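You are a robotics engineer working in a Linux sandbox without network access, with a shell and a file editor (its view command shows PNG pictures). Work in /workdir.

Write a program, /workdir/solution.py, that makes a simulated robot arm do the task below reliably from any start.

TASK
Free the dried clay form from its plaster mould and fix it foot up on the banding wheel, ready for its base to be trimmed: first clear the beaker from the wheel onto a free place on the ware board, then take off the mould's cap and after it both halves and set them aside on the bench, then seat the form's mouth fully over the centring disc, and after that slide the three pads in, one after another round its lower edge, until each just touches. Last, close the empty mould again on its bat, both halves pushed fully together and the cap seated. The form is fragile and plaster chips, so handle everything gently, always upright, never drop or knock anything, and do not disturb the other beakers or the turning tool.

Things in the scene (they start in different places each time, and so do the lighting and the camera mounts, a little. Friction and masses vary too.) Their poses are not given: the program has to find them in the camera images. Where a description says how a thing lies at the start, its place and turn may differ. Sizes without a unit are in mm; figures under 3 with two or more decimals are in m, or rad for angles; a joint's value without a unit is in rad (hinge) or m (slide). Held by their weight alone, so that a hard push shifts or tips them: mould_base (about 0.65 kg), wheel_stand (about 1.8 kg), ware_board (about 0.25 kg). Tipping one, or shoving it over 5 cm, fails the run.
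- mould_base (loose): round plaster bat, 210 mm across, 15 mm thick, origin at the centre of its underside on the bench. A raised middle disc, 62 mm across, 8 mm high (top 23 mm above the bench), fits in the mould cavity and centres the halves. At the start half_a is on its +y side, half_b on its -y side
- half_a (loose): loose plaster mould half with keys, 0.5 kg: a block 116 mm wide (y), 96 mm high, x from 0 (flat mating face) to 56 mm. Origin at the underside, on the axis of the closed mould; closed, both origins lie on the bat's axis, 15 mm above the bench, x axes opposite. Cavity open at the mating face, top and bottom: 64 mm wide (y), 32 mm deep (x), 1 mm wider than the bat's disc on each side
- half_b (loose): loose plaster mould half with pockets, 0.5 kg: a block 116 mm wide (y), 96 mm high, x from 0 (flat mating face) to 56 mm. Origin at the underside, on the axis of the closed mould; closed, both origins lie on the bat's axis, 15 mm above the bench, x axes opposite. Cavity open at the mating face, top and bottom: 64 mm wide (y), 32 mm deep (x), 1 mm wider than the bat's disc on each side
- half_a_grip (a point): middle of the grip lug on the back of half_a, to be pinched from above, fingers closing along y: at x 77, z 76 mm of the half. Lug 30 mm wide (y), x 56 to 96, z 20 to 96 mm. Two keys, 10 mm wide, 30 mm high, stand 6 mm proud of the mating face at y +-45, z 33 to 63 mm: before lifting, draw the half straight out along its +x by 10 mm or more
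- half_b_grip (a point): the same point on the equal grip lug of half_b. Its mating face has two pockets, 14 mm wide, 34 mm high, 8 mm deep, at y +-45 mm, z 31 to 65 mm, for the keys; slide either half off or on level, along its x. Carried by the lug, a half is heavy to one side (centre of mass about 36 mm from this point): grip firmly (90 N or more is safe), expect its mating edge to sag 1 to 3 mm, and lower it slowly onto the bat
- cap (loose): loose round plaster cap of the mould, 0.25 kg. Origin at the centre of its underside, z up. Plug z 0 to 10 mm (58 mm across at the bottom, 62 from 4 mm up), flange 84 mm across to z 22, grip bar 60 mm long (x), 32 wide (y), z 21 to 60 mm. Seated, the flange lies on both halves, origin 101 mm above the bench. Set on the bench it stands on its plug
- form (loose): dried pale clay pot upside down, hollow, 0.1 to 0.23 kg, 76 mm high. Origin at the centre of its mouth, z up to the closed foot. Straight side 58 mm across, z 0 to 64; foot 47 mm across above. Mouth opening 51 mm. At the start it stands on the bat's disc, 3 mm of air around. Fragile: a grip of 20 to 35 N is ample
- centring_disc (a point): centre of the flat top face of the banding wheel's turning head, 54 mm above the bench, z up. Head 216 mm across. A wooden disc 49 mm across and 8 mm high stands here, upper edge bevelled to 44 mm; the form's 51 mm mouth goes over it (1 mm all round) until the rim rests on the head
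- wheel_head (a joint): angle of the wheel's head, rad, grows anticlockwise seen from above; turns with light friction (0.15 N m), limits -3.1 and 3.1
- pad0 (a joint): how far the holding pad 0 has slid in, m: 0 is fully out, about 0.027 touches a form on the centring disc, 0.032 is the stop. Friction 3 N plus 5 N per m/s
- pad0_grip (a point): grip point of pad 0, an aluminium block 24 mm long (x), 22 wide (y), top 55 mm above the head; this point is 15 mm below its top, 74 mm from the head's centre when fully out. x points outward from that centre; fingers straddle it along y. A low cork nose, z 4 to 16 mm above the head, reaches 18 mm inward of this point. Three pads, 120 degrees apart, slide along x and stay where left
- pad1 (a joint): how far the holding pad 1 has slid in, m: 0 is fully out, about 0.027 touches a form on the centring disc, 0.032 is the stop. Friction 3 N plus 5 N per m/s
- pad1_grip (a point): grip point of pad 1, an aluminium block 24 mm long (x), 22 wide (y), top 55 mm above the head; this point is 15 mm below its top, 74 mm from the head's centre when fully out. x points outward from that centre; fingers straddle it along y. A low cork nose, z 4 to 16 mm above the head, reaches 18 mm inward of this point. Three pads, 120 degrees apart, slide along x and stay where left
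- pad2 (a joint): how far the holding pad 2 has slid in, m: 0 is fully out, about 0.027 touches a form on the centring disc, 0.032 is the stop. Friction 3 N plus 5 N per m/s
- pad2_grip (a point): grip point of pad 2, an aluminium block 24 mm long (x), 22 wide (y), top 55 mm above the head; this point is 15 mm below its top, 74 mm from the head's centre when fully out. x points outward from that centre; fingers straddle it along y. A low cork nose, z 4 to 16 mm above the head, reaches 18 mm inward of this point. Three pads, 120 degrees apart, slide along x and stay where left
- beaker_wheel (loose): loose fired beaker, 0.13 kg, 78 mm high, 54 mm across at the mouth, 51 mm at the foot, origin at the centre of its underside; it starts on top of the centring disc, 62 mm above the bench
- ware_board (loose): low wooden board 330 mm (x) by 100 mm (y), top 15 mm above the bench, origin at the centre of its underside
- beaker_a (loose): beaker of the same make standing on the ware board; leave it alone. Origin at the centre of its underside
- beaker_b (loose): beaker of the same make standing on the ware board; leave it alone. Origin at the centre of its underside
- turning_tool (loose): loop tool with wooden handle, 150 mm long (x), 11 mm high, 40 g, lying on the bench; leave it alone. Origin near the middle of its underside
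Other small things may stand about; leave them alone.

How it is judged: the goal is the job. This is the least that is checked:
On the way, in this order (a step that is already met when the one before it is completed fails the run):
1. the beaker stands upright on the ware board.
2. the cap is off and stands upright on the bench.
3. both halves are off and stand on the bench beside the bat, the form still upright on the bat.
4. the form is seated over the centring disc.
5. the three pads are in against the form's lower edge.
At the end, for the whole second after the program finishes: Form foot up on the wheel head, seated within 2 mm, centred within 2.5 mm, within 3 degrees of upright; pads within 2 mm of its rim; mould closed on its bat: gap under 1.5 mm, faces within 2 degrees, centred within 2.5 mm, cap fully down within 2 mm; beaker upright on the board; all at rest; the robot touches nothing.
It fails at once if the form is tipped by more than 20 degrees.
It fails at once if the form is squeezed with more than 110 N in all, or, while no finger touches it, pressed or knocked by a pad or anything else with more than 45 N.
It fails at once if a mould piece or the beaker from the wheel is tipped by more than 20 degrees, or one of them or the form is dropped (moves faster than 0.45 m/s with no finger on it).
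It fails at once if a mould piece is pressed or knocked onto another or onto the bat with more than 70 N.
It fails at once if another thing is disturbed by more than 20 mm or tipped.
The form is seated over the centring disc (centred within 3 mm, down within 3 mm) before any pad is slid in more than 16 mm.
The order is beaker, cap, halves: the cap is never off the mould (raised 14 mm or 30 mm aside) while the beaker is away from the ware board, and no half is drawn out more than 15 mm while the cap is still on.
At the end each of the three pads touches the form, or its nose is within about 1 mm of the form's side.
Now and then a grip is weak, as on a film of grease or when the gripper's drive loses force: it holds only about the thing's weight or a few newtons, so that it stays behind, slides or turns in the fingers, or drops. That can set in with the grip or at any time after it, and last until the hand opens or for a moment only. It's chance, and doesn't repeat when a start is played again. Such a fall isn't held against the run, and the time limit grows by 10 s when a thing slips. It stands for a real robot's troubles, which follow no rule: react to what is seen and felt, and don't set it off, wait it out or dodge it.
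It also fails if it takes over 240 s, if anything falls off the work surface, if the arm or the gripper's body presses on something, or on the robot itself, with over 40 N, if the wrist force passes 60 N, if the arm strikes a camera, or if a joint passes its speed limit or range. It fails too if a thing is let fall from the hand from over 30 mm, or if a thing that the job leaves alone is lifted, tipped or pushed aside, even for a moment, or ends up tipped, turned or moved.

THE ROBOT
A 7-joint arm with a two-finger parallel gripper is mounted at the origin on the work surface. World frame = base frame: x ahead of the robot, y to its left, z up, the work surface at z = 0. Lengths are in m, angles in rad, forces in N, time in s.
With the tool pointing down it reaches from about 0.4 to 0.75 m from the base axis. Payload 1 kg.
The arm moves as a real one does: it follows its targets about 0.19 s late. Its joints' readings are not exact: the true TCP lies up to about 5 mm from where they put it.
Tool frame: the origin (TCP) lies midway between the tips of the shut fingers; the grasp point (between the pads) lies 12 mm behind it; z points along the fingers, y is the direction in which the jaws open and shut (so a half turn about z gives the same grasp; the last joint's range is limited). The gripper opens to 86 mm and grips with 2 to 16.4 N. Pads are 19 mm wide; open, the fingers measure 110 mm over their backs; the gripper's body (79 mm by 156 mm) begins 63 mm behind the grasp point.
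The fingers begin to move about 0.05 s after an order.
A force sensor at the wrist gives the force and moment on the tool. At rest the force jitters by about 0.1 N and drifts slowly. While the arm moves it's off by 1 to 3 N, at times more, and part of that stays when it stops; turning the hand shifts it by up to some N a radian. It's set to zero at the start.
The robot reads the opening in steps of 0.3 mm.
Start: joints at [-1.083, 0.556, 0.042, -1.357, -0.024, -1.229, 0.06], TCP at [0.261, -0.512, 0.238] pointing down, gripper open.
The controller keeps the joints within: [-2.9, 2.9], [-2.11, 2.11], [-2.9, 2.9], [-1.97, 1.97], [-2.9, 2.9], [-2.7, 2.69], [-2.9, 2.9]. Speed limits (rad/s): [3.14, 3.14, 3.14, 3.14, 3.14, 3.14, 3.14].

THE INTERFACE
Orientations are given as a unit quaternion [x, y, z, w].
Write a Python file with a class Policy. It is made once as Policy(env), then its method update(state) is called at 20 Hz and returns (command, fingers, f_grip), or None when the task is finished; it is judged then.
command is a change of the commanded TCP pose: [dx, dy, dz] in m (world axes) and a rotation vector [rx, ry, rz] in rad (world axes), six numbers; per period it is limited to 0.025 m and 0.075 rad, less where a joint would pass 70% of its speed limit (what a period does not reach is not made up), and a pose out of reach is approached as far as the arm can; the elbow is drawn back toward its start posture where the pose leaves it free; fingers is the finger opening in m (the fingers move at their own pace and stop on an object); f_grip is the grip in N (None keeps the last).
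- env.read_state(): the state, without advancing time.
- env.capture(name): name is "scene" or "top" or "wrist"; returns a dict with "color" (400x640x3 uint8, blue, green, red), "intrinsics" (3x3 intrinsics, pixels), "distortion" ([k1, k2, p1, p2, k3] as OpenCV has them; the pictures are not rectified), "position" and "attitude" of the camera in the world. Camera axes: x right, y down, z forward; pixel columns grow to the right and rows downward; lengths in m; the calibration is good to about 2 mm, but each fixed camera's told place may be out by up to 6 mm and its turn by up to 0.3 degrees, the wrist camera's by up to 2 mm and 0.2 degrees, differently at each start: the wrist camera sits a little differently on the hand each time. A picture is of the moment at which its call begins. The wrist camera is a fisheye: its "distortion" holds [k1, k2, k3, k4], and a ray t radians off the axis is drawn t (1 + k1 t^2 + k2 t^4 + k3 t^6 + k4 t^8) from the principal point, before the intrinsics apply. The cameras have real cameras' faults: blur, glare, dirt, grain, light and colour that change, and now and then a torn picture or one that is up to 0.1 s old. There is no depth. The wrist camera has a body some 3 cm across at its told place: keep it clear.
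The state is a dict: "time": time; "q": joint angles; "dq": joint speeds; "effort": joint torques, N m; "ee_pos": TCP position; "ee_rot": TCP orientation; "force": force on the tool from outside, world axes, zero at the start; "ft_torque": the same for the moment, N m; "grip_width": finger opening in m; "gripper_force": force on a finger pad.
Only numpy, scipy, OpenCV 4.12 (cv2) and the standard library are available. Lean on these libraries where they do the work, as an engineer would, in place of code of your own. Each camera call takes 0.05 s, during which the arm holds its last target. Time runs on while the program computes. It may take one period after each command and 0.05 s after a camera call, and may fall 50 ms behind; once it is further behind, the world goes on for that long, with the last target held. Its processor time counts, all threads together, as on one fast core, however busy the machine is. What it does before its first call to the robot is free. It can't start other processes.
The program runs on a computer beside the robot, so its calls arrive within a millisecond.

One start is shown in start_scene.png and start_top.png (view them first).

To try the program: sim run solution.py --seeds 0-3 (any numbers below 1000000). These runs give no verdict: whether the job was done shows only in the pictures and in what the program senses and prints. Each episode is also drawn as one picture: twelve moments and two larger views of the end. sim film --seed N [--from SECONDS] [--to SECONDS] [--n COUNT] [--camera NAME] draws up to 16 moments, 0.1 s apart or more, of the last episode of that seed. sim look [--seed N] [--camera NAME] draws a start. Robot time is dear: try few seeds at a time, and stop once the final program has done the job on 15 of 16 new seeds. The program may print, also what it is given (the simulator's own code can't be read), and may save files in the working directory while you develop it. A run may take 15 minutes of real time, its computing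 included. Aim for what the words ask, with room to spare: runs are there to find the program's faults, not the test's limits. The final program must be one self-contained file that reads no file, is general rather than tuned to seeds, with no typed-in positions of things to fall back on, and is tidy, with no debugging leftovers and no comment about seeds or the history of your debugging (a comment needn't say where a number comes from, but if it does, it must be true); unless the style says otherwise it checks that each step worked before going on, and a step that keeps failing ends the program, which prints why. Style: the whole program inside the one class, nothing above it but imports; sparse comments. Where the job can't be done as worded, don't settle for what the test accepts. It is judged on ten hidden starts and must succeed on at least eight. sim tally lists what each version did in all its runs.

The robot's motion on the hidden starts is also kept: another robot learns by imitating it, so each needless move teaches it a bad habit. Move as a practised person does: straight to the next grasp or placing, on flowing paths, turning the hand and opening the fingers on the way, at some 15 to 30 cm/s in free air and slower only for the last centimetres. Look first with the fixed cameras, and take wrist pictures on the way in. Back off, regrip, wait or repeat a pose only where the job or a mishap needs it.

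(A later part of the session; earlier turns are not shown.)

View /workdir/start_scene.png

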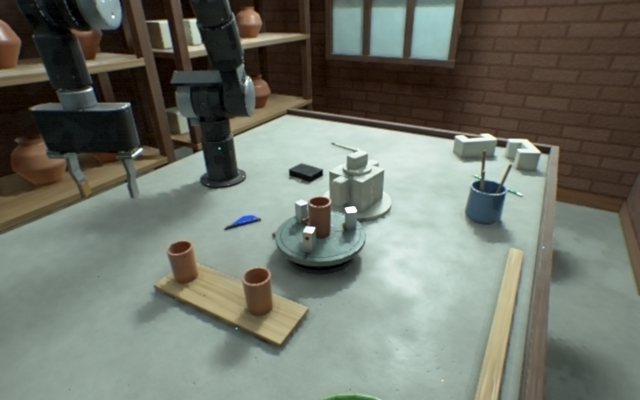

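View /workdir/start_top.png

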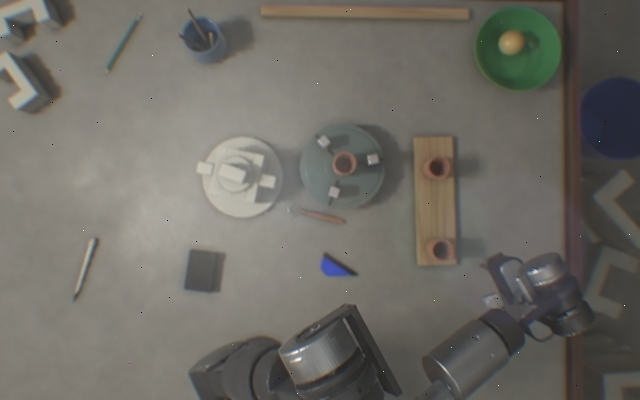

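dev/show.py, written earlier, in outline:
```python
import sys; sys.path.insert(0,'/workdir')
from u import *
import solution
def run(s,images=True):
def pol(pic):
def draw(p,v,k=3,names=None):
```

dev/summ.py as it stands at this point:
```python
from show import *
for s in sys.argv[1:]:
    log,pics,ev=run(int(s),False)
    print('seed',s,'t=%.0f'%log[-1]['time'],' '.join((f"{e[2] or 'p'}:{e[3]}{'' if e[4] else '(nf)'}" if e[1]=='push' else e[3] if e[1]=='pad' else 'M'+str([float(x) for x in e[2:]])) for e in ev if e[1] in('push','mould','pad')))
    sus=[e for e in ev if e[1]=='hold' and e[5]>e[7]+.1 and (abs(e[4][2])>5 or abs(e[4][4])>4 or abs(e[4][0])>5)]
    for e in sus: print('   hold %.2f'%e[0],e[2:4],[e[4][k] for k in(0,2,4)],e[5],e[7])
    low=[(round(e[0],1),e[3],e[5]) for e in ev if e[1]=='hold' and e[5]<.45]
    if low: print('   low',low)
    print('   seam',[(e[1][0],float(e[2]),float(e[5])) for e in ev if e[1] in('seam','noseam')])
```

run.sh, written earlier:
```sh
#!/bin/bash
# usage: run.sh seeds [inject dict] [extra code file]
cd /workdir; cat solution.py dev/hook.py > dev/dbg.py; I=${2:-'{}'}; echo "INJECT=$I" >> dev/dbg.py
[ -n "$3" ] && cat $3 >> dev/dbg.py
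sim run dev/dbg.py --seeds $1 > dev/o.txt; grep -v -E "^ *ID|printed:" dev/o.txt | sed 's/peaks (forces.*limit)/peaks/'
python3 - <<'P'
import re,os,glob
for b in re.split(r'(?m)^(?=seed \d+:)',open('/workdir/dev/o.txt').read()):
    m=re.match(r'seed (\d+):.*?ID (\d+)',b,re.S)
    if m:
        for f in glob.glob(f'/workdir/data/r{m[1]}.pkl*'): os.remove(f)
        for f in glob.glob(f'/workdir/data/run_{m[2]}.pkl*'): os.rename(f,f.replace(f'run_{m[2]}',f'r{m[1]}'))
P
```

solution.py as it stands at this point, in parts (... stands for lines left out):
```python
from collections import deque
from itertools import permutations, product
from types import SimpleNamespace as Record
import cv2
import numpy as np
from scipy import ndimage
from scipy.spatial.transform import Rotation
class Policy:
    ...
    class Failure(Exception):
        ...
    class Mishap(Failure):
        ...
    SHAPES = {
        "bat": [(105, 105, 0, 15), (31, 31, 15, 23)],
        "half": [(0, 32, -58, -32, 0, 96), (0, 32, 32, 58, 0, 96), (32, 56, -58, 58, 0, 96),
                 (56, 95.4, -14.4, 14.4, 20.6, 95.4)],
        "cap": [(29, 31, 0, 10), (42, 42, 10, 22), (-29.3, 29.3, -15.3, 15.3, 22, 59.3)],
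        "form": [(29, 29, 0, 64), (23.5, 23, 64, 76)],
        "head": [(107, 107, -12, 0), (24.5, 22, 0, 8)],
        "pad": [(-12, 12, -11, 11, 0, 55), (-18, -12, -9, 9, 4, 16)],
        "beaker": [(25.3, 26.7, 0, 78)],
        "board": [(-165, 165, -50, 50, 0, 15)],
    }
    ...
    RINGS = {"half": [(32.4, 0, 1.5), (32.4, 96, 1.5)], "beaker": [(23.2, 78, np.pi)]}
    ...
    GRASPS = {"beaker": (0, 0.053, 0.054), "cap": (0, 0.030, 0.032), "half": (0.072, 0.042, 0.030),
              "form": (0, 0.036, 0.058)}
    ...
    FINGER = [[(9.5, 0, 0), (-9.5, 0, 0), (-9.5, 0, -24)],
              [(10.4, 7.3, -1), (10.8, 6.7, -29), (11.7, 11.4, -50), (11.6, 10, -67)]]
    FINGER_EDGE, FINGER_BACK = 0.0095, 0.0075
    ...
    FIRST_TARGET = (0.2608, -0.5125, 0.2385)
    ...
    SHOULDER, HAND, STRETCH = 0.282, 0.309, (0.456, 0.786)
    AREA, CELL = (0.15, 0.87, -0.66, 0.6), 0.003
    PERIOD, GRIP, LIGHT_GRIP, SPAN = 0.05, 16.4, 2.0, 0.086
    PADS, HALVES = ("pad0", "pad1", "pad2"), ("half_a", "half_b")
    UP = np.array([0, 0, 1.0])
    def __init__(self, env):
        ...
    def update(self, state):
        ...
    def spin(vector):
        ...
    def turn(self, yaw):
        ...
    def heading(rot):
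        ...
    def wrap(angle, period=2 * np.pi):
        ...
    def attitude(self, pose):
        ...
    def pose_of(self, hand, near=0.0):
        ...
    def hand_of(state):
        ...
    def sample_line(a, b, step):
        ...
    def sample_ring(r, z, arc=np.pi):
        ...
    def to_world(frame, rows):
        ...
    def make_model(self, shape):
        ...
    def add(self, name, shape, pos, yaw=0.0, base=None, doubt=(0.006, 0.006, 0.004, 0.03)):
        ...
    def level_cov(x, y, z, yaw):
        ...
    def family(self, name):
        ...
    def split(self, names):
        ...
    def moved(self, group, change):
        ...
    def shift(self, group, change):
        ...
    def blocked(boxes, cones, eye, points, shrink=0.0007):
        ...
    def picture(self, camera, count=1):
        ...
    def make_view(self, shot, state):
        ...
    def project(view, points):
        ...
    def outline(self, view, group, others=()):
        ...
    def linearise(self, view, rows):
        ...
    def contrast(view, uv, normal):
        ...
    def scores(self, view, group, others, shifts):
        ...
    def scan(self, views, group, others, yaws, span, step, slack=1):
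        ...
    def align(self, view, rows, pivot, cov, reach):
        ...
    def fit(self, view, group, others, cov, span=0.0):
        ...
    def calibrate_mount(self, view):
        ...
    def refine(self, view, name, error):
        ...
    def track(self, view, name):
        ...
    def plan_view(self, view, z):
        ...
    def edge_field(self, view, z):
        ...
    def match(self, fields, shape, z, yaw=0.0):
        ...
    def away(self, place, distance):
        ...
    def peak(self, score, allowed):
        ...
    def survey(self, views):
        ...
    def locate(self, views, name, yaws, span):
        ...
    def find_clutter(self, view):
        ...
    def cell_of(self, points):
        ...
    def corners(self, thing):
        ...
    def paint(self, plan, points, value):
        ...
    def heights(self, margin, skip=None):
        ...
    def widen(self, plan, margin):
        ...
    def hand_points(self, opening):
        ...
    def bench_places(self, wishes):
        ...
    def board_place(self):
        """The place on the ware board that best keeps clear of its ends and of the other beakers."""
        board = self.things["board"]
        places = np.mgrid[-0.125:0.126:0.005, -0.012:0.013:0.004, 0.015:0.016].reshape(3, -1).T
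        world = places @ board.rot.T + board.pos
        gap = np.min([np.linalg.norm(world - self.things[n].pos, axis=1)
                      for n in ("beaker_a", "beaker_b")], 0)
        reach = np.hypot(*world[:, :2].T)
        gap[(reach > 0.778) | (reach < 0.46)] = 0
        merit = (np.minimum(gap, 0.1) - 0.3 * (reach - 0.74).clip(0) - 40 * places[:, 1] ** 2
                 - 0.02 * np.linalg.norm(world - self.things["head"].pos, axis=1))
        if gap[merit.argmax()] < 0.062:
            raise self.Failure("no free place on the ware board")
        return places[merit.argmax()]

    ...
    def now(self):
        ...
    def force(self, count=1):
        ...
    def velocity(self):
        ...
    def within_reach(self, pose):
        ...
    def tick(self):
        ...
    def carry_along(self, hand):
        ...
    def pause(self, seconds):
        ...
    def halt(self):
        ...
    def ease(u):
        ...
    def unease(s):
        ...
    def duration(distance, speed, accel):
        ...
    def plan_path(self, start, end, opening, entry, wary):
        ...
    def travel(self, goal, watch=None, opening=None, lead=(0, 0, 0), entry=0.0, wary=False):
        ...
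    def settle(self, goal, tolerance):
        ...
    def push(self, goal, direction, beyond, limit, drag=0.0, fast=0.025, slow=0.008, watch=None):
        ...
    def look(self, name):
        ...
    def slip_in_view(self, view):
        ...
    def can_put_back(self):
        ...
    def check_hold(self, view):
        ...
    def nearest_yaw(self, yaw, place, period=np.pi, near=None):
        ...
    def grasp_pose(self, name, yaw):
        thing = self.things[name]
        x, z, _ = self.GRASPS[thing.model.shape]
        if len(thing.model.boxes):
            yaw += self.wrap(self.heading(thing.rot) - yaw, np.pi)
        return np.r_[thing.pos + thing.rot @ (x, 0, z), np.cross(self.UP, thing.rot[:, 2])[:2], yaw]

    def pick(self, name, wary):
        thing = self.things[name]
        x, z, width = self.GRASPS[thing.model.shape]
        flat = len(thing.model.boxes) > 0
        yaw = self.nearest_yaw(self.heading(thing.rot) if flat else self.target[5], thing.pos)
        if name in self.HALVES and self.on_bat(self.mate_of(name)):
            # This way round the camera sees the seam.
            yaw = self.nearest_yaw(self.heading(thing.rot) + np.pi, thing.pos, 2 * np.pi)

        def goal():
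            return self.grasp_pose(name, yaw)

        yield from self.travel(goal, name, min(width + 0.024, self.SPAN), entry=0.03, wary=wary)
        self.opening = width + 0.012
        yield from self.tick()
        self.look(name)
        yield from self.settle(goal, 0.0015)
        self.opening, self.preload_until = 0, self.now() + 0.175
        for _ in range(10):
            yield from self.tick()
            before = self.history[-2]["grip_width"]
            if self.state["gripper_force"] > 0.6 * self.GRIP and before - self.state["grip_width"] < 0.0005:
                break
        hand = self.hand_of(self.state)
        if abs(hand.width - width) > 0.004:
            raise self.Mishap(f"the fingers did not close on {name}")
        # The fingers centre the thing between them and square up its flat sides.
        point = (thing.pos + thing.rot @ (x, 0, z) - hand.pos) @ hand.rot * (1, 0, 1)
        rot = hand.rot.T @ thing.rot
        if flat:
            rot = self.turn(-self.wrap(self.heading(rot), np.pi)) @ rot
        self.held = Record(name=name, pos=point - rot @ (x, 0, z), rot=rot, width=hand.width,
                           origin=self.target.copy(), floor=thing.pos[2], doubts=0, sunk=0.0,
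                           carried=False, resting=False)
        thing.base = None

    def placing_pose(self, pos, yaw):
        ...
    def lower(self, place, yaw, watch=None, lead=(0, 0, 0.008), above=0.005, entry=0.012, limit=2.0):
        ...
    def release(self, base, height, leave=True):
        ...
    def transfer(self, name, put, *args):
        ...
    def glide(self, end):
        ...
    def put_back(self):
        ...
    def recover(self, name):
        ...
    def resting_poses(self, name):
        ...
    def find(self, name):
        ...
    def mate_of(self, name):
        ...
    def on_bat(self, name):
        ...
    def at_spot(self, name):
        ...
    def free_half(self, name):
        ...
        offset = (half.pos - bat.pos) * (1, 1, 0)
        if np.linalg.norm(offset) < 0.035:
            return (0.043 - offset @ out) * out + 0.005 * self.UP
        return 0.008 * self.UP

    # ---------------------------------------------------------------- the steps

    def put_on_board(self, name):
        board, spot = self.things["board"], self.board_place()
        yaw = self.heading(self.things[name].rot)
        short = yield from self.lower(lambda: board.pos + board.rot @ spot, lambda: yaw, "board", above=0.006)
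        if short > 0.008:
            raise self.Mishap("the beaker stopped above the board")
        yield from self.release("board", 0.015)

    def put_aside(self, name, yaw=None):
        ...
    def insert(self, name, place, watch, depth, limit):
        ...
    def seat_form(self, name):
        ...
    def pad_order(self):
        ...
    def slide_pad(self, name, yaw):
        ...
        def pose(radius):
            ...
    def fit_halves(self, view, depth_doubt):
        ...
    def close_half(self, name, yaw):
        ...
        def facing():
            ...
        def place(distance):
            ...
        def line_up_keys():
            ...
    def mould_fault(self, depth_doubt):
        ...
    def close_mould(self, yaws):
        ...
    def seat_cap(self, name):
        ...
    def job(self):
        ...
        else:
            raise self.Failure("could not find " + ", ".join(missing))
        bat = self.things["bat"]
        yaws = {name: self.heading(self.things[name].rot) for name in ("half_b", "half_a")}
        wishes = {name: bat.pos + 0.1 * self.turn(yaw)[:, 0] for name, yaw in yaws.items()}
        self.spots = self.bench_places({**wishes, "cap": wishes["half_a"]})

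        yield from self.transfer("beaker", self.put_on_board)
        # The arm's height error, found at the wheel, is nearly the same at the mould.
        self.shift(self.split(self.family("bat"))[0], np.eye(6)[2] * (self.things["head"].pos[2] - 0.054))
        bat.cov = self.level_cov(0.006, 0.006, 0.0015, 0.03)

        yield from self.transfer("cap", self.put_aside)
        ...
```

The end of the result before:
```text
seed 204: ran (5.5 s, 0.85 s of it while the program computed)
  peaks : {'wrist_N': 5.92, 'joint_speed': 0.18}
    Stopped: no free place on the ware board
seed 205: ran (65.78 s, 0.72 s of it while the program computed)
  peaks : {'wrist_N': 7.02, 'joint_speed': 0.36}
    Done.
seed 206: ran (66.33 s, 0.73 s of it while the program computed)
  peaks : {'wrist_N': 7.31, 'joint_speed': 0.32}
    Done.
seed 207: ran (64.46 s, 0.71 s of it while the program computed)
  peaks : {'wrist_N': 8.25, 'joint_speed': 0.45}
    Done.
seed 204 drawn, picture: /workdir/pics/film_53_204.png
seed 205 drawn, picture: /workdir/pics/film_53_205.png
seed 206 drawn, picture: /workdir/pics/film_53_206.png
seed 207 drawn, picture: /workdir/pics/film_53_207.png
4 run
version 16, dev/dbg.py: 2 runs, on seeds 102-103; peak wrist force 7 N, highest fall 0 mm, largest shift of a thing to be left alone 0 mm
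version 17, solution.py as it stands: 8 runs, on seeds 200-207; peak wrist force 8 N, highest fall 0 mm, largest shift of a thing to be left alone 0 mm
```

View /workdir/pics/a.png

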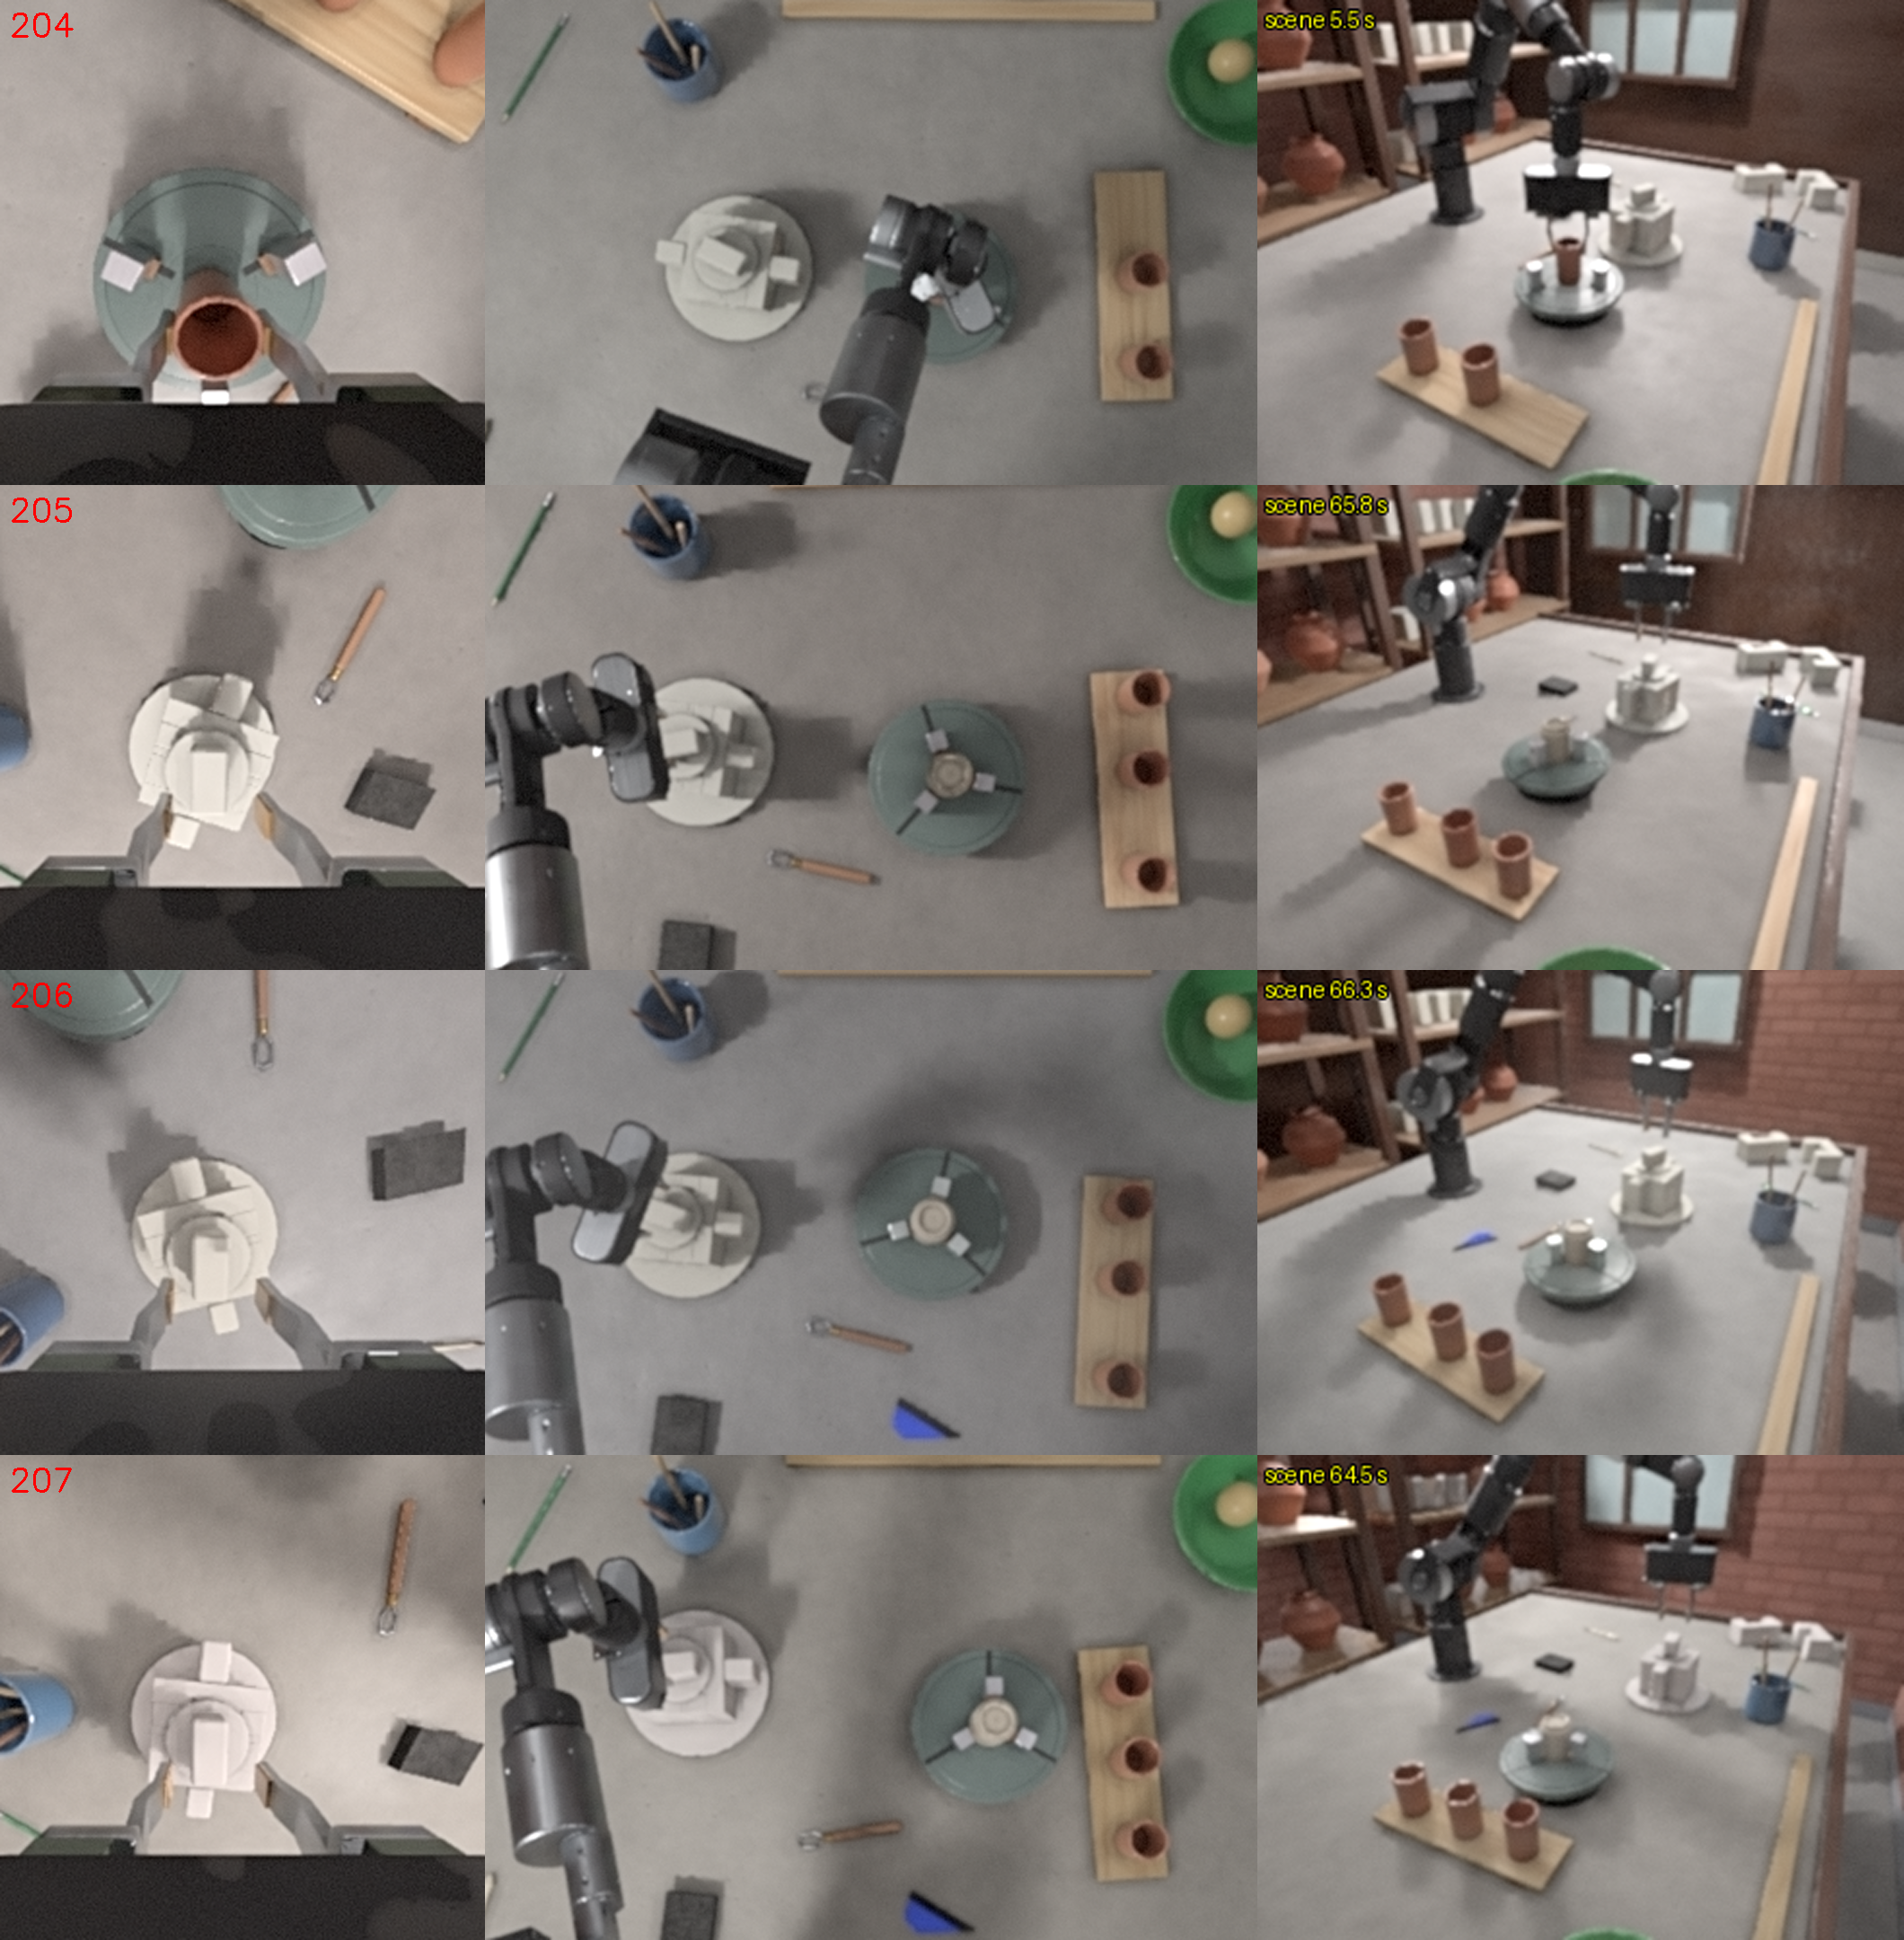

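```bash
cd /workdir && cat dev/grab.py; dev/run.sh 204; cd dev; export OPENBLAS_NUM_THREADS=1; cat > t10.py <<'E'
from show import *
def rep(s,p):
    T=p.things;b=T['board']
    loc=sorted([((T[n].pos-b.pos)@b.rot*1e3)[:2].round().tolist() for n in('beaker_a','beaker_b')])
    try: q=p.board_place(); w=b.pos+b.rot@q; o=(q*1e3,'r%.0f'%(np.hypot(*w[:2])*1e3),'gap%.0f'%(min(np.linalg.norm(w-T[n].pos) for n in('beaker_a','beaker_b'))*1e3))
    except Exception as e: o=(e,)
    print(s,b.pos[:2]*1e3,'%.0f'%np.degrees(p.heading(b.rot)),loc,*o)
for s in range(20):
    d=load(s);p=solution.Policy(None)
    vs=[p.make_view(dict(d[n][0],color=np.median([c['color'] for c in d[n]],0).astype(np.uint8)),d['state']) for n in('top','scene')]
    p.survey(vs); rep(s,p)
log,pics,ev=run(204); rep(204,pol(pics[-4])[0])
E
python3 t10.py; python3 show.py 14 log 6.4 8.2 2;  python3 - <<'E'
from show import *
for s in (14,16):
    log,pics,ev=run(s,False)
    l=[l for l in log if l['where'].startswith('put_on_board')][-1]; print(l['q']*57.3,l['ee_pos']*1e3,np.degrees(l['sent'][3:]))
E
```

```text
import numpy as np, pickle
class Policy:
    def __init__(s, env): s.env=env
    def update(s, st):
        d={'state':st}
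        for n in ('top','scene','wrist'):
            d[n]=[s.env.capture(n) for _ in range(3)]
        k=int(abs(d['top'][0]['position'][0])*1e7)
        pickle.dump(d,open('/workdir/data/start_%d.pkl'%k,'wb'))
        print('ID',k)
        return None
seed 204: ran (5.25 s, 0.5 s of it while the program computed)
  peaks: {'wrist_N': 6.58, 'joint_speed': 0.18}
    Stopped: no free place on the ware board
seed 204 drawn, picture: /workdir/pics/film_54_204.png
1 run
0 [ 499.8 -456.6] -2 [[-117.0, 4.0], [71.0, -4.0]] [-25.0   0.0  15.0] r658 gap92
1 [ 459.1 -477.5] 4 [[-131.0, -1.0], [77.0, 3.0]] [-25.0   0.0  15.0] r647 gap102
2 [ 476.6 -457.7] 179 [[-113.0, -0.0], [115.0, 2.0]] [-10.0   0.0  15.0] r668 gap103
3 [ 474.8 -411.7] -179 [[-107.0, -2.0], [122.0, 0.0]] [-5.0  0.0 15.0] r632 gap102
4 [ 481.2 -446.1] -176 [[-87.0, -2.0], [117.0, 1.0]] [15.0  0.0 15.0] r646 gap102
5 [ 502.1 -432.5] -2 [[-108.0, -5.0], [50.0, 4.0]] [-30.0   0.0  15.0] r640 gap78
6 [ 427.3 -450.7] -180 [[-34.0, -4.0], [99.0, 5.0]] [-125.0    0.0   15.0] r712 gap91
7 [ 418.3 -440.2] 177 [[-28.0, -6.0], [118.0, 11.0]] [-125.0    0.0   15.0] r703 gap97
8 [ 479.6 -438.9] 179 [[-127.0, -1.0], [116.0, 0.0]] [-25.0   0.0  15.0] r669 gap102
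9 [ 497.5 -440.9] -4 [[-129.0, 5.0], [40.0, -1.0]] [-45.0   0.0  15.0] r630 gap84
10 [ 465.2 -378.5] 177 [[-108.0, -3.0], [126.0, 8.0]] [-5.0  0.0 15.0] r604 gap103
11 [ 499.0 -426.7] -3 [[-110.0, -8.0], [-4.0, -8.0]] [100.0   0.0  15.0] r739 gap104
12 [ 539.8 -429.3] 2 [[-131.0, 7.0], [47.0, -4.0]] [-40.0   0.0  15.0] r660 gap87
13 [ 482.7 -436.0] -4 [[-110.0, -6.0], [80.0, -3.0]] [-15.0   0.0  15.0] r639 gap95
14 [ 553.2 -440.6] -1 [[-109.0, -8.0], [15.0, -7.0]] [90.0  8.0 15.0] r776 gap77
15 [ 427.7 -461.0] -3 [[-124.0, -8.0], [54.0, -3.0]] [-35.0   0.0  15.0] r604 gap89
16 [ 505.7 -468.8] 4 [[-105.0, 4.0], [41.0, -7.0]] [125.0   4.0  15.0] r777 gap85
17 [ 418.7 -453.1] -179 [[-84.0, 3.0], [113.0, 6.0]] [15.0  0.0 15.0] r607 gap98
18 [ 496.6 -410.7] -179 [[-6.0, 9.0], [103.0, 9.0]] [-110.0    0.0   15.0] r731 gap105
19 [ 474.5 -475.3] -178 [[-9.0, -2.0], [119.0, -2.0]] [-110.0   -4.0   15.0] r748 gap101
204 [ 526.5 -489.7] 1 [[-110.0, -1.0], [14.0, -0.0]] no free place on the ware board
6.41 travel [ 638.2 -414.5  125.1] [  7.3 -20.5 -37.3] F [-0.0  0.0 -1.2] T [-2.4  3.4 -0.8] w53.9 g16.4
6.56 travel [ 643.5 -428.4  105.2] [  2.2  -6.7 -27.0] F [ 0.0  0.1 -2.2] T [-0.5  0.5 -0.8] w53.9 g16.4
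6.71 travel [ 645.2 -432.7   89.7] [  0.7  -3.4 -17.4] F [ 0.2  0.7 -1.4] T [-1.7 -3.3  0.1] w53.9 g16.4
6.81 push [ 645.8 -433.1   81.1] [  0.5  -5.4 -10.9] F [-0.0  0.2 -2.4] T [ 2.5  1.0 -0.9] w53.9 g16.4
6.96 push [ 646.4 -435.8   74.1] [-1.2 -0.4 -5.5] F [ 0.1  0.3 -1.7] T [-0.3 -1.9  0.2] w53.9 g16.4
7.06 push [ 646.0 -437.8   71.6] [-0.5  2.8 -4.2] F [-0.4 -0.0 -2.0] T [-1.3  1.9  0.1] w53.9 g16.4
7.16 push [ 647.4 -438.8   71.7] [-2.7  4.3 -5.5] F [ 0.4 -0.4 -0.8] T [-3.1 -3.5  0.8] w53.9 g16.4
7.26 pause [ 647.1 -436.8   68.5] [ 1.0 -0.9  7.0] F [-0.1  1.7 15.0] T [ 12.9 -23.4   0.3] w53.9 g16.2
7.36 pause [ 646.6 -436.2   67.4] [ 1.6 -1.5  8.2] F [0.2 0.4 0.6] T [ 0.7 -0.9  0.1] w57.9 g0.0
7.46 travel [ 644.4 -434.6   65.6] [ 1.3 -1.4  4.2] F [-0.9  0.9 -1.1] T [5.3 7.4 0.7] w72.1 g0.0
7.56 travel [ 646.6 -436.9   70.7] [-0.9  1.0  8.7] F [ 0.1 -0.0  0.8] T [-1.6 -2.4  0.9] w75.5 g0.0
7.66 travel [ 644.1 -436.3   69.1] [ 1.2  3.3 26.4] F [-0.3  0.1 -1.4] T [-0.4  2.2  1.2] w75.8 g0.0
7.76 travel [ 643.4 -435.0   75.3] [ 1.1  8.5 40.2] F [-0.0  0.6 -1.2] T [ 2.4 -1.2  1.4] w75.8 g0.0
7.86 travel [ 642.8 -435.8   92.1] [ 0.6 19.2 44.5] F [-0.2  0.1 -0.5] T [-1.8 -6.5  1.2] w75.8 g0.1
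7.96 travel [ 642.8 -432.1  112.5] [-1.0 28.5 43.3] F [ 0.2 -0.0 -0.7] T [-1.9  2.7  0.3] w75.8 g0.0
8.06 travel [ 646.1 -420.8  134.7] [-6.2 33.1 35.6] F [0.0 0.5 0.2] T [ 0.0 -1.1  1.1] w72.1 g0.0
8.16 travel [ 646.3 -406.7  153.4] [-8.7 37.5 23.8] F [1.1 0.9 0.2] T [ 2.5  0.6 -0.4] w59.1 g0.0
[-36.1  68.3  15.3 -32.1 -14.4 -80.6  35.0] [ 645.4 -435.3   65.1] [ -0.3  -0.4 -63.0]
[-37.4  67.7  14.9 -33.2 -14.0 -80.1  33.9] [ 634.2 -448.9   67.4] [ -0.4  -0.4 -63.0]
```

```bash
cd /workdir && python3 - <<'E'
s=open('solution.py').read()
def rep(a,b,n=1):
    global s
    assert s.count(a)==n,(a,s.count(a)); s=s.replace(a,b)
rep("gap[(reach > 0.778) | (reach < 0.46)] = 0","gap[(reach > 0.825) | (reach < 0.46)] = 0")
rep("np.minimum(gap, 0.1) - 0.3","np.minimum(gap, 0.09) - 0.3")
rep('''    def pick(self, name, wary):
''','''    def lean_to_board(self, yaw):
        """The tilt about the jaws' axis that lets the hand stand the beaker upright on a far place."""
        board, (ahead, axis, _) = self.things["board"], self.turn(yaw).T
        place = board.pos + board.rot @ self.board_place()
        angle = max(np.hypot(*place[:2]) - 0.745, 0) / self.HAND * np.sign(ahead @ place)
        return np.r_[0, 0, 0, -angle * axis]

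    def pick(self, name, wary):
''')
rep('''
        def goal():
            return self.grasp_pose(name, yaw)
''','''        lean = self.lean_to_board(yaw) if name == "beaker" else 0

        def goal():
            return self.grasp_pose(name, yaw) + lean
''')
open('solution.py','w').write(s)
E
cd dev; export OPENBLAS_NUM_THREADS=1; python3 t10.py | grep -E "r7[3-9]|r8|gap[67]|no free"; cd ..; dev/run.sh 204; cd dev; python3 summ.py 204; python3 show.py 204 log 3.8 8.6 2; python3 show.py 204 hold 0 9; cd ..; sim film --seed 204 --from 3.8 --to 8.2 --n 8 --camera scene
```

```text
5 [ 502.1 -432.5] -2 [[-108.0, -5.0], [50.0, 4.0]] [-30.0   0.0  15.0] r640 gap78
11 [ 499.0 -426.7] -3 [[-110.0, -8.0], [-4.0, -8.0]] [90.0  0.0 15.0] r730 gap94
14 [ 553.2 -440.6] -1 [[-109.0, -8.0], [15.0, -7.0]] [105.0   4.0  15.0] r791 gap91
16 [ 505.7 -468.8] 4 [[-105.0, 4.0], [41.0, -7.0]] [125.0   4.0  15.0] r777 gap85
19 [ 474.5 -475.3] -178 [[-9.0, -2.0], [119.0, -2.0]] [-100.0   -4.0   15.0] r741 gap91
204 [ 526.5 -489.7] 1 [[-110.0, -1.0], [14.0, -0.0]] [105.0   4.0  15.0] r796 gap91
seed 204: ran (73.12 s, 0.67 s of it while the program computed)
  peaks: {'wrist_N': 6.85, 'joint_speed': 0.59}
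    Mishap: half_a is slipping
      find half_a True t=57.1 [563.7 205.2  -3. ] [ 0.  -0.  80.8]
    Done.
seed 204 drawn, picture: /workdir/pics/film_55_204.png
1 run
seed 204 t=72 beaker:-1.0 cap:2.5 half_a:0.4 half_b:0.7 form:-1.1 p:-0.5 edge p:1.0 back p:1.7 back half_b:0.1 p:1.0 half_a:5.4 half_a:-0.0 p:0.3 M[-0.0, 1.4, 0.0, -0.4] cap:-0.2 M[-0.2, 1.6, 1.6, -0.6]
   seam [('s', 25.2, 0.6), ('s', 19.4, 0.8), ('s', 14.3, 0.7), ('s', 10.0, 0.0), ('s', 5.6, -0.4), ('s', -0.0, -0.4), ('s', -0.2, -0.6)]
3.83 travel [ 511.5 -203.6  114.7] [ 0.7  0.2 -1.0] F [ 0.6 -0.5 -0.5] T [7.8 2.6 1.4] w52.1 g16.4
3.98 travel [ 510.9 -203.2  114.7] [ 1.3 -0.2  2.2] F [ 0.2 -0.2 -1.1] T [11.6  5.2  0.7] w52.1 g16.4
4.08 travel [ 511.2 -203.1  114.9] [ 1.0 -0.4  5.8] F [-0.0 -0.5 -1.5] T [11.2  7.1  0.3] w52.1 g16.4
4.22 travel [ 511.9 -203.2  116.3] [ 0.3 -0.2 11.8] F [-0.0 -0.0 -1.1] T [12.7  6.5 -0.4] w52.1 g16.4
4.38 travel [ 510.7 -202.9  119.8] [ 2.3 -2.2 19.0] F [-0.3 -0.0 -1.7] T [13.0  9.7 -0.9] w52.1 g16.4
4.47 travel [ 511.8 -203.3  127.1] [  6.0 -13.3  20.2] F [ 0.6 -0.3 -1.3] T [12.7  5.0 -0.6] w52.1 g16.4
4.62 travel [ 515.5 -206.2  140.4] [  9.3 -27.0   7.0] F [ 0.1  0.7 -1.1] T [20.1  2.6  0.9] w52.1 g16.4
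4.78 travel [ 519.8 -223.2  149.6] [ 14.3 -31.7  -2.2] F [-0.1 -0.6 -0.8] T [ 8.2  9.3 -0.5] w52.1 g16.4
4.88 travel [ 526.3 -235.0  151.7] [ 16.3 -40.0  -4.3] F [-0.0  0.5 -0.5] T [18.5  7.2  0.7] w52.1 g16.4
4.97 travel [ 532.8 -250.9  151.0] [ 19.1 -46.1  -3.6] F [-0.1  0.9 -1.0] T [16.1  8.1  0.8] w52.1 g16.4
5.08 travel [ 540.8 -270.5  151.2] [ 26.0 -61.5  -3.8] F [-0.4  0.4 -1.4] T [12.2  6.9  1.4] w52.1 g16.4
5.22 travel [ 554.3 -302.8  150.6] [ 22.7 -53.2  -3.2] F [-0.7  0.2 -1.9] T [11.7 10.7 -0.1] w52.1 g16.4
5.33 travel [ 564.8 -324.7  150.7] [ 22.3 -54.9  -3.8] F [ 0.4  0.5 -1.2] T [12.6  0.4  1.9] w52.1 g16.4
5.42 travel [ 574.4 -348.6  150.4] [ 24.6 -59.1  -8.6] F [-0.8 -0.4 -1.5] T [13.4  7.0  1.1] w52.1 g16.4
5.58 travel [ 590.6 -385.3  148.1] [ 19.1 -47.8 -15.5] F [ 1.8  0.2 -1.4] T [  1.9 -11.0   2.3] w52.1 g16.4
5.67 travel [ 597.4 -405.9  143.5] [ 22.1 -50.6 -25.4] F [-0.7  0.1 -0.7] T [13.5 14.4 -0.5] w52.1 g16.4
5.83 travel [ 610.1 -436.0  131.4] [ 14.8 -33.8 -26.4] F [-0.1  0.1 -1.8] T [12.3 12.2 -0.7] w52.1 g16.4
5.97 travel [ 619.6 -458.4  117.0] [  8.4 -18.7 -24.2] F [ 1.3 -1.0 -1.6] T [ 5.1 -4.0  1.6] w52.1 g16.4
6.08 travel [ 622.3 -467.9  106.1] [  6.2 -10.1 -25.0] F [-0.2 -0.4 -1.6] T [ 9.0  6.1 -0.9] w52.1 g16.4
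6.22 travel [ 625.0 -476.0   91.1] [  3.4  -1.8 -15.3] F [ 0.6 -0.4 -1.7] T [8.3 3.8 0.7] w52.1 g16.4
6.38 push [ 627.6 -476.5   81.0] [ 1.2 -1.6 -7.0] F [ 0.2  0.3 -1.3] T [14.7  3.7  1.3] w52.1 g16.4
6.53 push [ 628.5 -478.3   77.4] [-0.2  1.2 -4.9] F [ 0.1 -0.5 -1.2] T [10.7  5.7 -0.5] w52.1 g16.4
6.62 push [ 629.1 -478.0   75.4] [-1.2  0.9 -4.2] F [ 0.4 -0.1 -1.5] T [13.8  6.7  0.7] w52.1 g16.4
6.72 push [ 630.6 -478.4   75.3] [-3.6  1.4 -5.3] F [ 0.8 -0.2 -0.8] T [12.3  2.1  0.1] w52.1 g16.4
6.83 push [ 629.7 -478.5   73.8] [-2.1  1.5 -4.9] F [-0.0 -0.7 -0.9] T [9.1 7.7 0.4] w52.1 g16.4
6.92 push [ 628.9 -476.5   71.0] [-0.9 -1.6 -3.3] F [-0.2  0.0 -1.5] T [15.6  8.7  1.7] w52.1 g16.4
7.03 push [ 628.7 -477.2   69.8] [-0.6 -0.5 -3.4] F [ 0.5 -0.5 -1.1] T [12.5  2.4  2.0] w52.1 g16.4
7.12 push [ 627.3 -478.8   68.3] [ 1.6  2.1 -3.0] F [ 0.6 -0.8 -0.6] T [7.1 0.9 1.1] w52.1 g16.4
7.22 pause [ 627.5 -478.9   68.2] [ 3.2 -0.4  7.0] F [-0.7  0.3  4.1] T [ 2.4 13.9 -2.1] w52.1 g16.3
7.33 pause [ 626.9 -477.6   65.9] [ 3.9 -1.7  9.3] F [-0.2  0.0 -0.6] T [10.8  6.3  1.3] w63.4 g0.0
7.42 travel [ 628.6 -478.4   68.8] [-0.2  0.9  4.5] F [-0.0 -0.1  0.5] T [ 8.7  4.9 -0.2] w72.7 g0.0
7.53 travel [ 628.7 -478.5   69.3] [-0.4  1.3 17.1] F [ 0.3 -0.4 -0.2] T [6.3 4.8 0.1] w73.9 g0.0
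7.62 travel [ 626.6 -476.2   68.8] [ 1.2  2.9 36.0] F [-0.2 -0.4 -1.0] T [9.7 4.7 0.0] w73.9 g0.0
7.72 travel [ 625.9 -476.1   79.9] [ 0.8 10.3 45.9] F [ 0.3 -0.4 -0.5] T [7.2 5.3 1.4] w73.9 g0.0
7.83 travel [ 626.3 -474.9  100.2] [-1.3 20.1 46.1] F [ 0.7 -0.3 -0.2] T [ 5.6  3.9 -0.5] w73.9 g0.0
7.92 travel [ 627.3 -467.6  121.4] [-4.4 27.1 42.1] F [ 0.3 -0.6 -1.1] T [7.9 6.4 0.5] w73.9 g0.0
8.03 travel [ 629.1 -457.9  144.2] [-8.7 34.5 30.4] F [ 0.7 -0.9 -0.1] T [ 6.3  2.4 -0.0] w62.8 g0.0
8.12 travel [ 627.4 -445.2  162.3] [-9.9 41.5 14.9] F [ 0.1 -0.4  0.1] T [ 6.5  3.8 -1.5] w57.0 g0.0
8.22 travel [ 625.1 -429.0  174.5] [-10.8  47.4   2.7] F [ 0.9 -1.1  0.5] T [4.6 0.8 0.9] w56.1 g0.0
8.32 travel [ 622.1 -409.3  180.1] [-11.4  51.7  -2.9] F [ 0.6 -0.4  0.8] T [3.3 2.8 1.2] w56.1 g0.0
8.43 travel [ 619.0 -387.6  181.6] [-12.0  55.7  -4.4] F [ 0.6 -0.8  0.3] T [4.5 1.9 0.5] w56.1 g0.0
8.53 travel [ 615.8 -364.0  182.4] [-12.8  59.3  -5.2] F [-0.6 -0.8  0.1] T [3.9 3.3 0.9] w56.1 g0.0
3.88 8 beaker [-0.5, 0.1, 0.2, 0.1, -0.1, 0.0] 0.77 still 0.77
4.08 9 beaker [-0.6, 0.2, 0.2, 0.1, -0.1, 0.0] 0.77 still 0.78
4.28 10 beaker [-0.6, 0.1, 0.2, 0.1, -0.1, 0.0] 0.78 still 0.78
4.47 11 beaker [-0.4, 0.1, 0.1, 0.2, 0.0, 0.0] 0.81 still 0.77
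4.67 12 beaker [-0.4, 0.0, 0.2, 0.2, 0.1, 0.0] 0.78 still 0.75
5.08 13 beaker [-0.5, 0.0, 0.1, 0.1, 0.0, 0.0] 0.78 still 0.75
5.47 14 beaker [-0.3, -0.0, -0.5, 0.2, -0.2, 0.0] 0.76 still 0.74
5.67 15 beaker [-0.3, -0.0, -0.4, 0.2, -0.2, 0.0] 0.79 still 0.76
5.88 16 beaker [-0.3, -0.0, -0.4, 0.1, -0.3, 0.0] 0.78 still 0.75
6.08 17 beaker [-0.1, 0.0, -0.2, 0.1, -0.1, 0.0] 0.72 still 0.72
6.28 18 beaker [-0.2, 0.0, -0.1, 0.1, -0.1, 0.0] 0.7 still 0.7
6.42 19 beaker [-0.2, 0.0, -0.1, 0.1, -0.1, 0.0] 0.69 still 0.69
picture: /workdir/pics/part_4_204.png
```

View /workdir/pics/part_4_204.png

```bash
cd /workdir/dev; export OPENBLAS_NUM_THREADS=1; python3 - <<'E'
from show import *
log,pics,ev=run(204,False)
l=max(log,key=lambda l:np.abs(l['dq']).max()); print(l['time'],l['where'],l['dq'],l['q'])
print([(round(l['time'],2),l['where'],round(l['cpu'],2)) for l in log if l['cpu']>.07])
E
python3 show.py 204 hold 52 56; python3 show.py 204 hold 9 16
```

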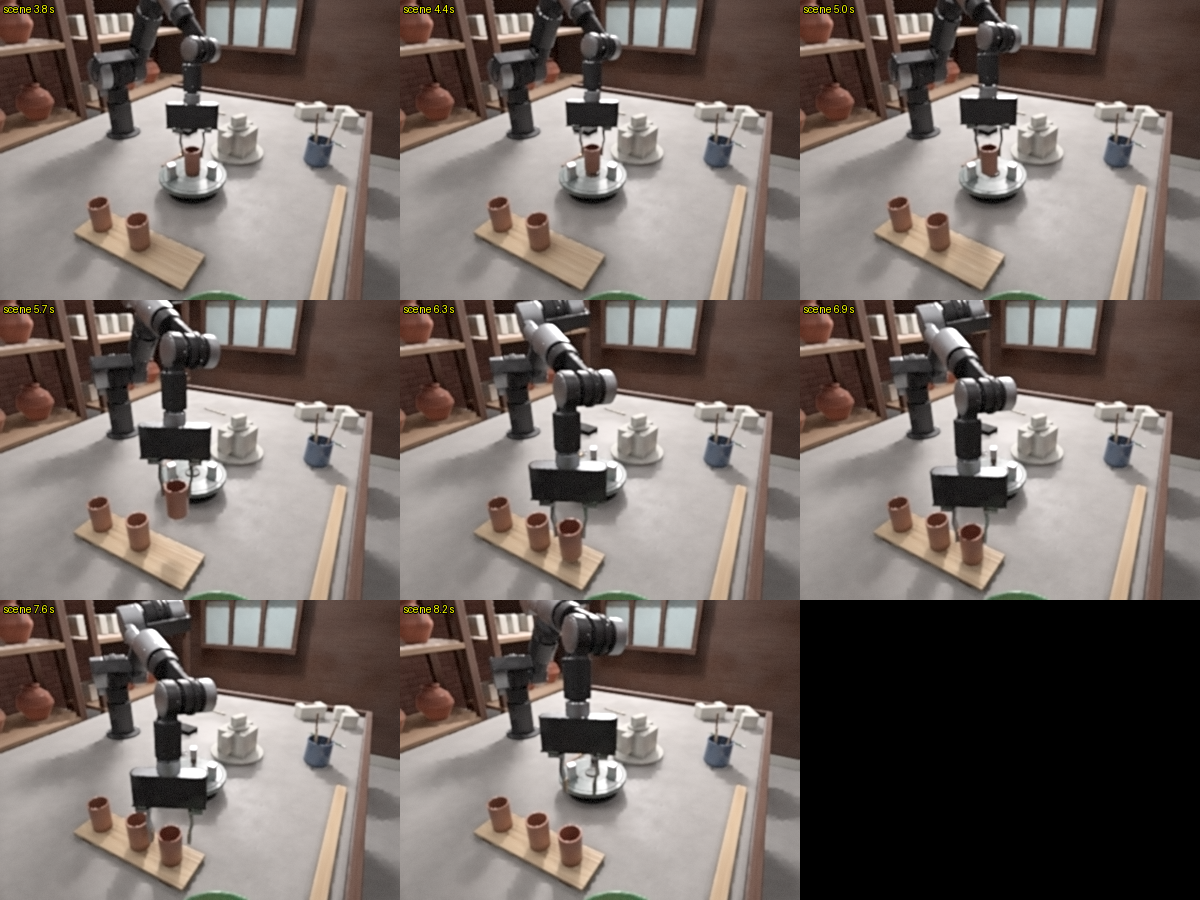

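```text
37.225 slide_pad/travel [ 0.6 -0.1 -0.2 -0.3  0.2  0.2  1.1] [-0.3  0.6 -0.1 -1.7  0.1 -0.9  2.0]
[(0.0, '', 0.99), (9.82, 'pick/travel', 0.07), (57.12, 'close_mould/pick/travel', 0.31)]
53.77 121 half_a [-0.5, 0.1, -0.4, -0.2, -0.6, -0.3] 0.63 still 0.59
53.98 122 half_a [-0.6, 0.1, -0.3, -0.2, -0.7, -0.2] 0.62 still 0.57
54.17 123 half_a [-2.0, 0.2, 3.5, -0.1, -2.2, 0.0] 0.63 still 0.26
54.38 124 half_a [-1.9, 0.2, 4.9, -0.1, -2.1, -0.1] 0.64 still 0.28
11.22 26 cap [-0.5, 0.6, 3.8, 0.1, -0.1, -0.1] 0.56 still 0.47
11.43 27 cap [-0.5, 0.6, 1.8, 0.2, -0.1, -0.2] 0.55 still 0.47
11.62 28 cap [-0.6, 0.6, 1.9, 0.2, -0.1, -0.1] 0.56 still 0.47
11.82 29 cap [-0.7, 0.6, 2.0, 0.2, -0.1, -0.1] 0.58 still 0.49
12.03 30 cap [-0.2, 0.4, 3.4, -0.1, -0.1, 0.1] 0.6 still 0.59
12.43 31 cap [-0.0, 0.2, 3.4, -0.0, 0.0, 0.0] 0.68 still 0.62
12.82 32 cap [0.1, 0.1, 3.3, 0.0, -0.0, 0.1] 0.73 still 0.64
13.22 33 cap [0.3, -0.0, 2.9, 0.1, -0.0, 0.0] 0.7 still 0.63
13.62 34 cap [0.1, -0.1, 2.8, 0.0, -0.2, -0.0] 0.68 still 0.61
```

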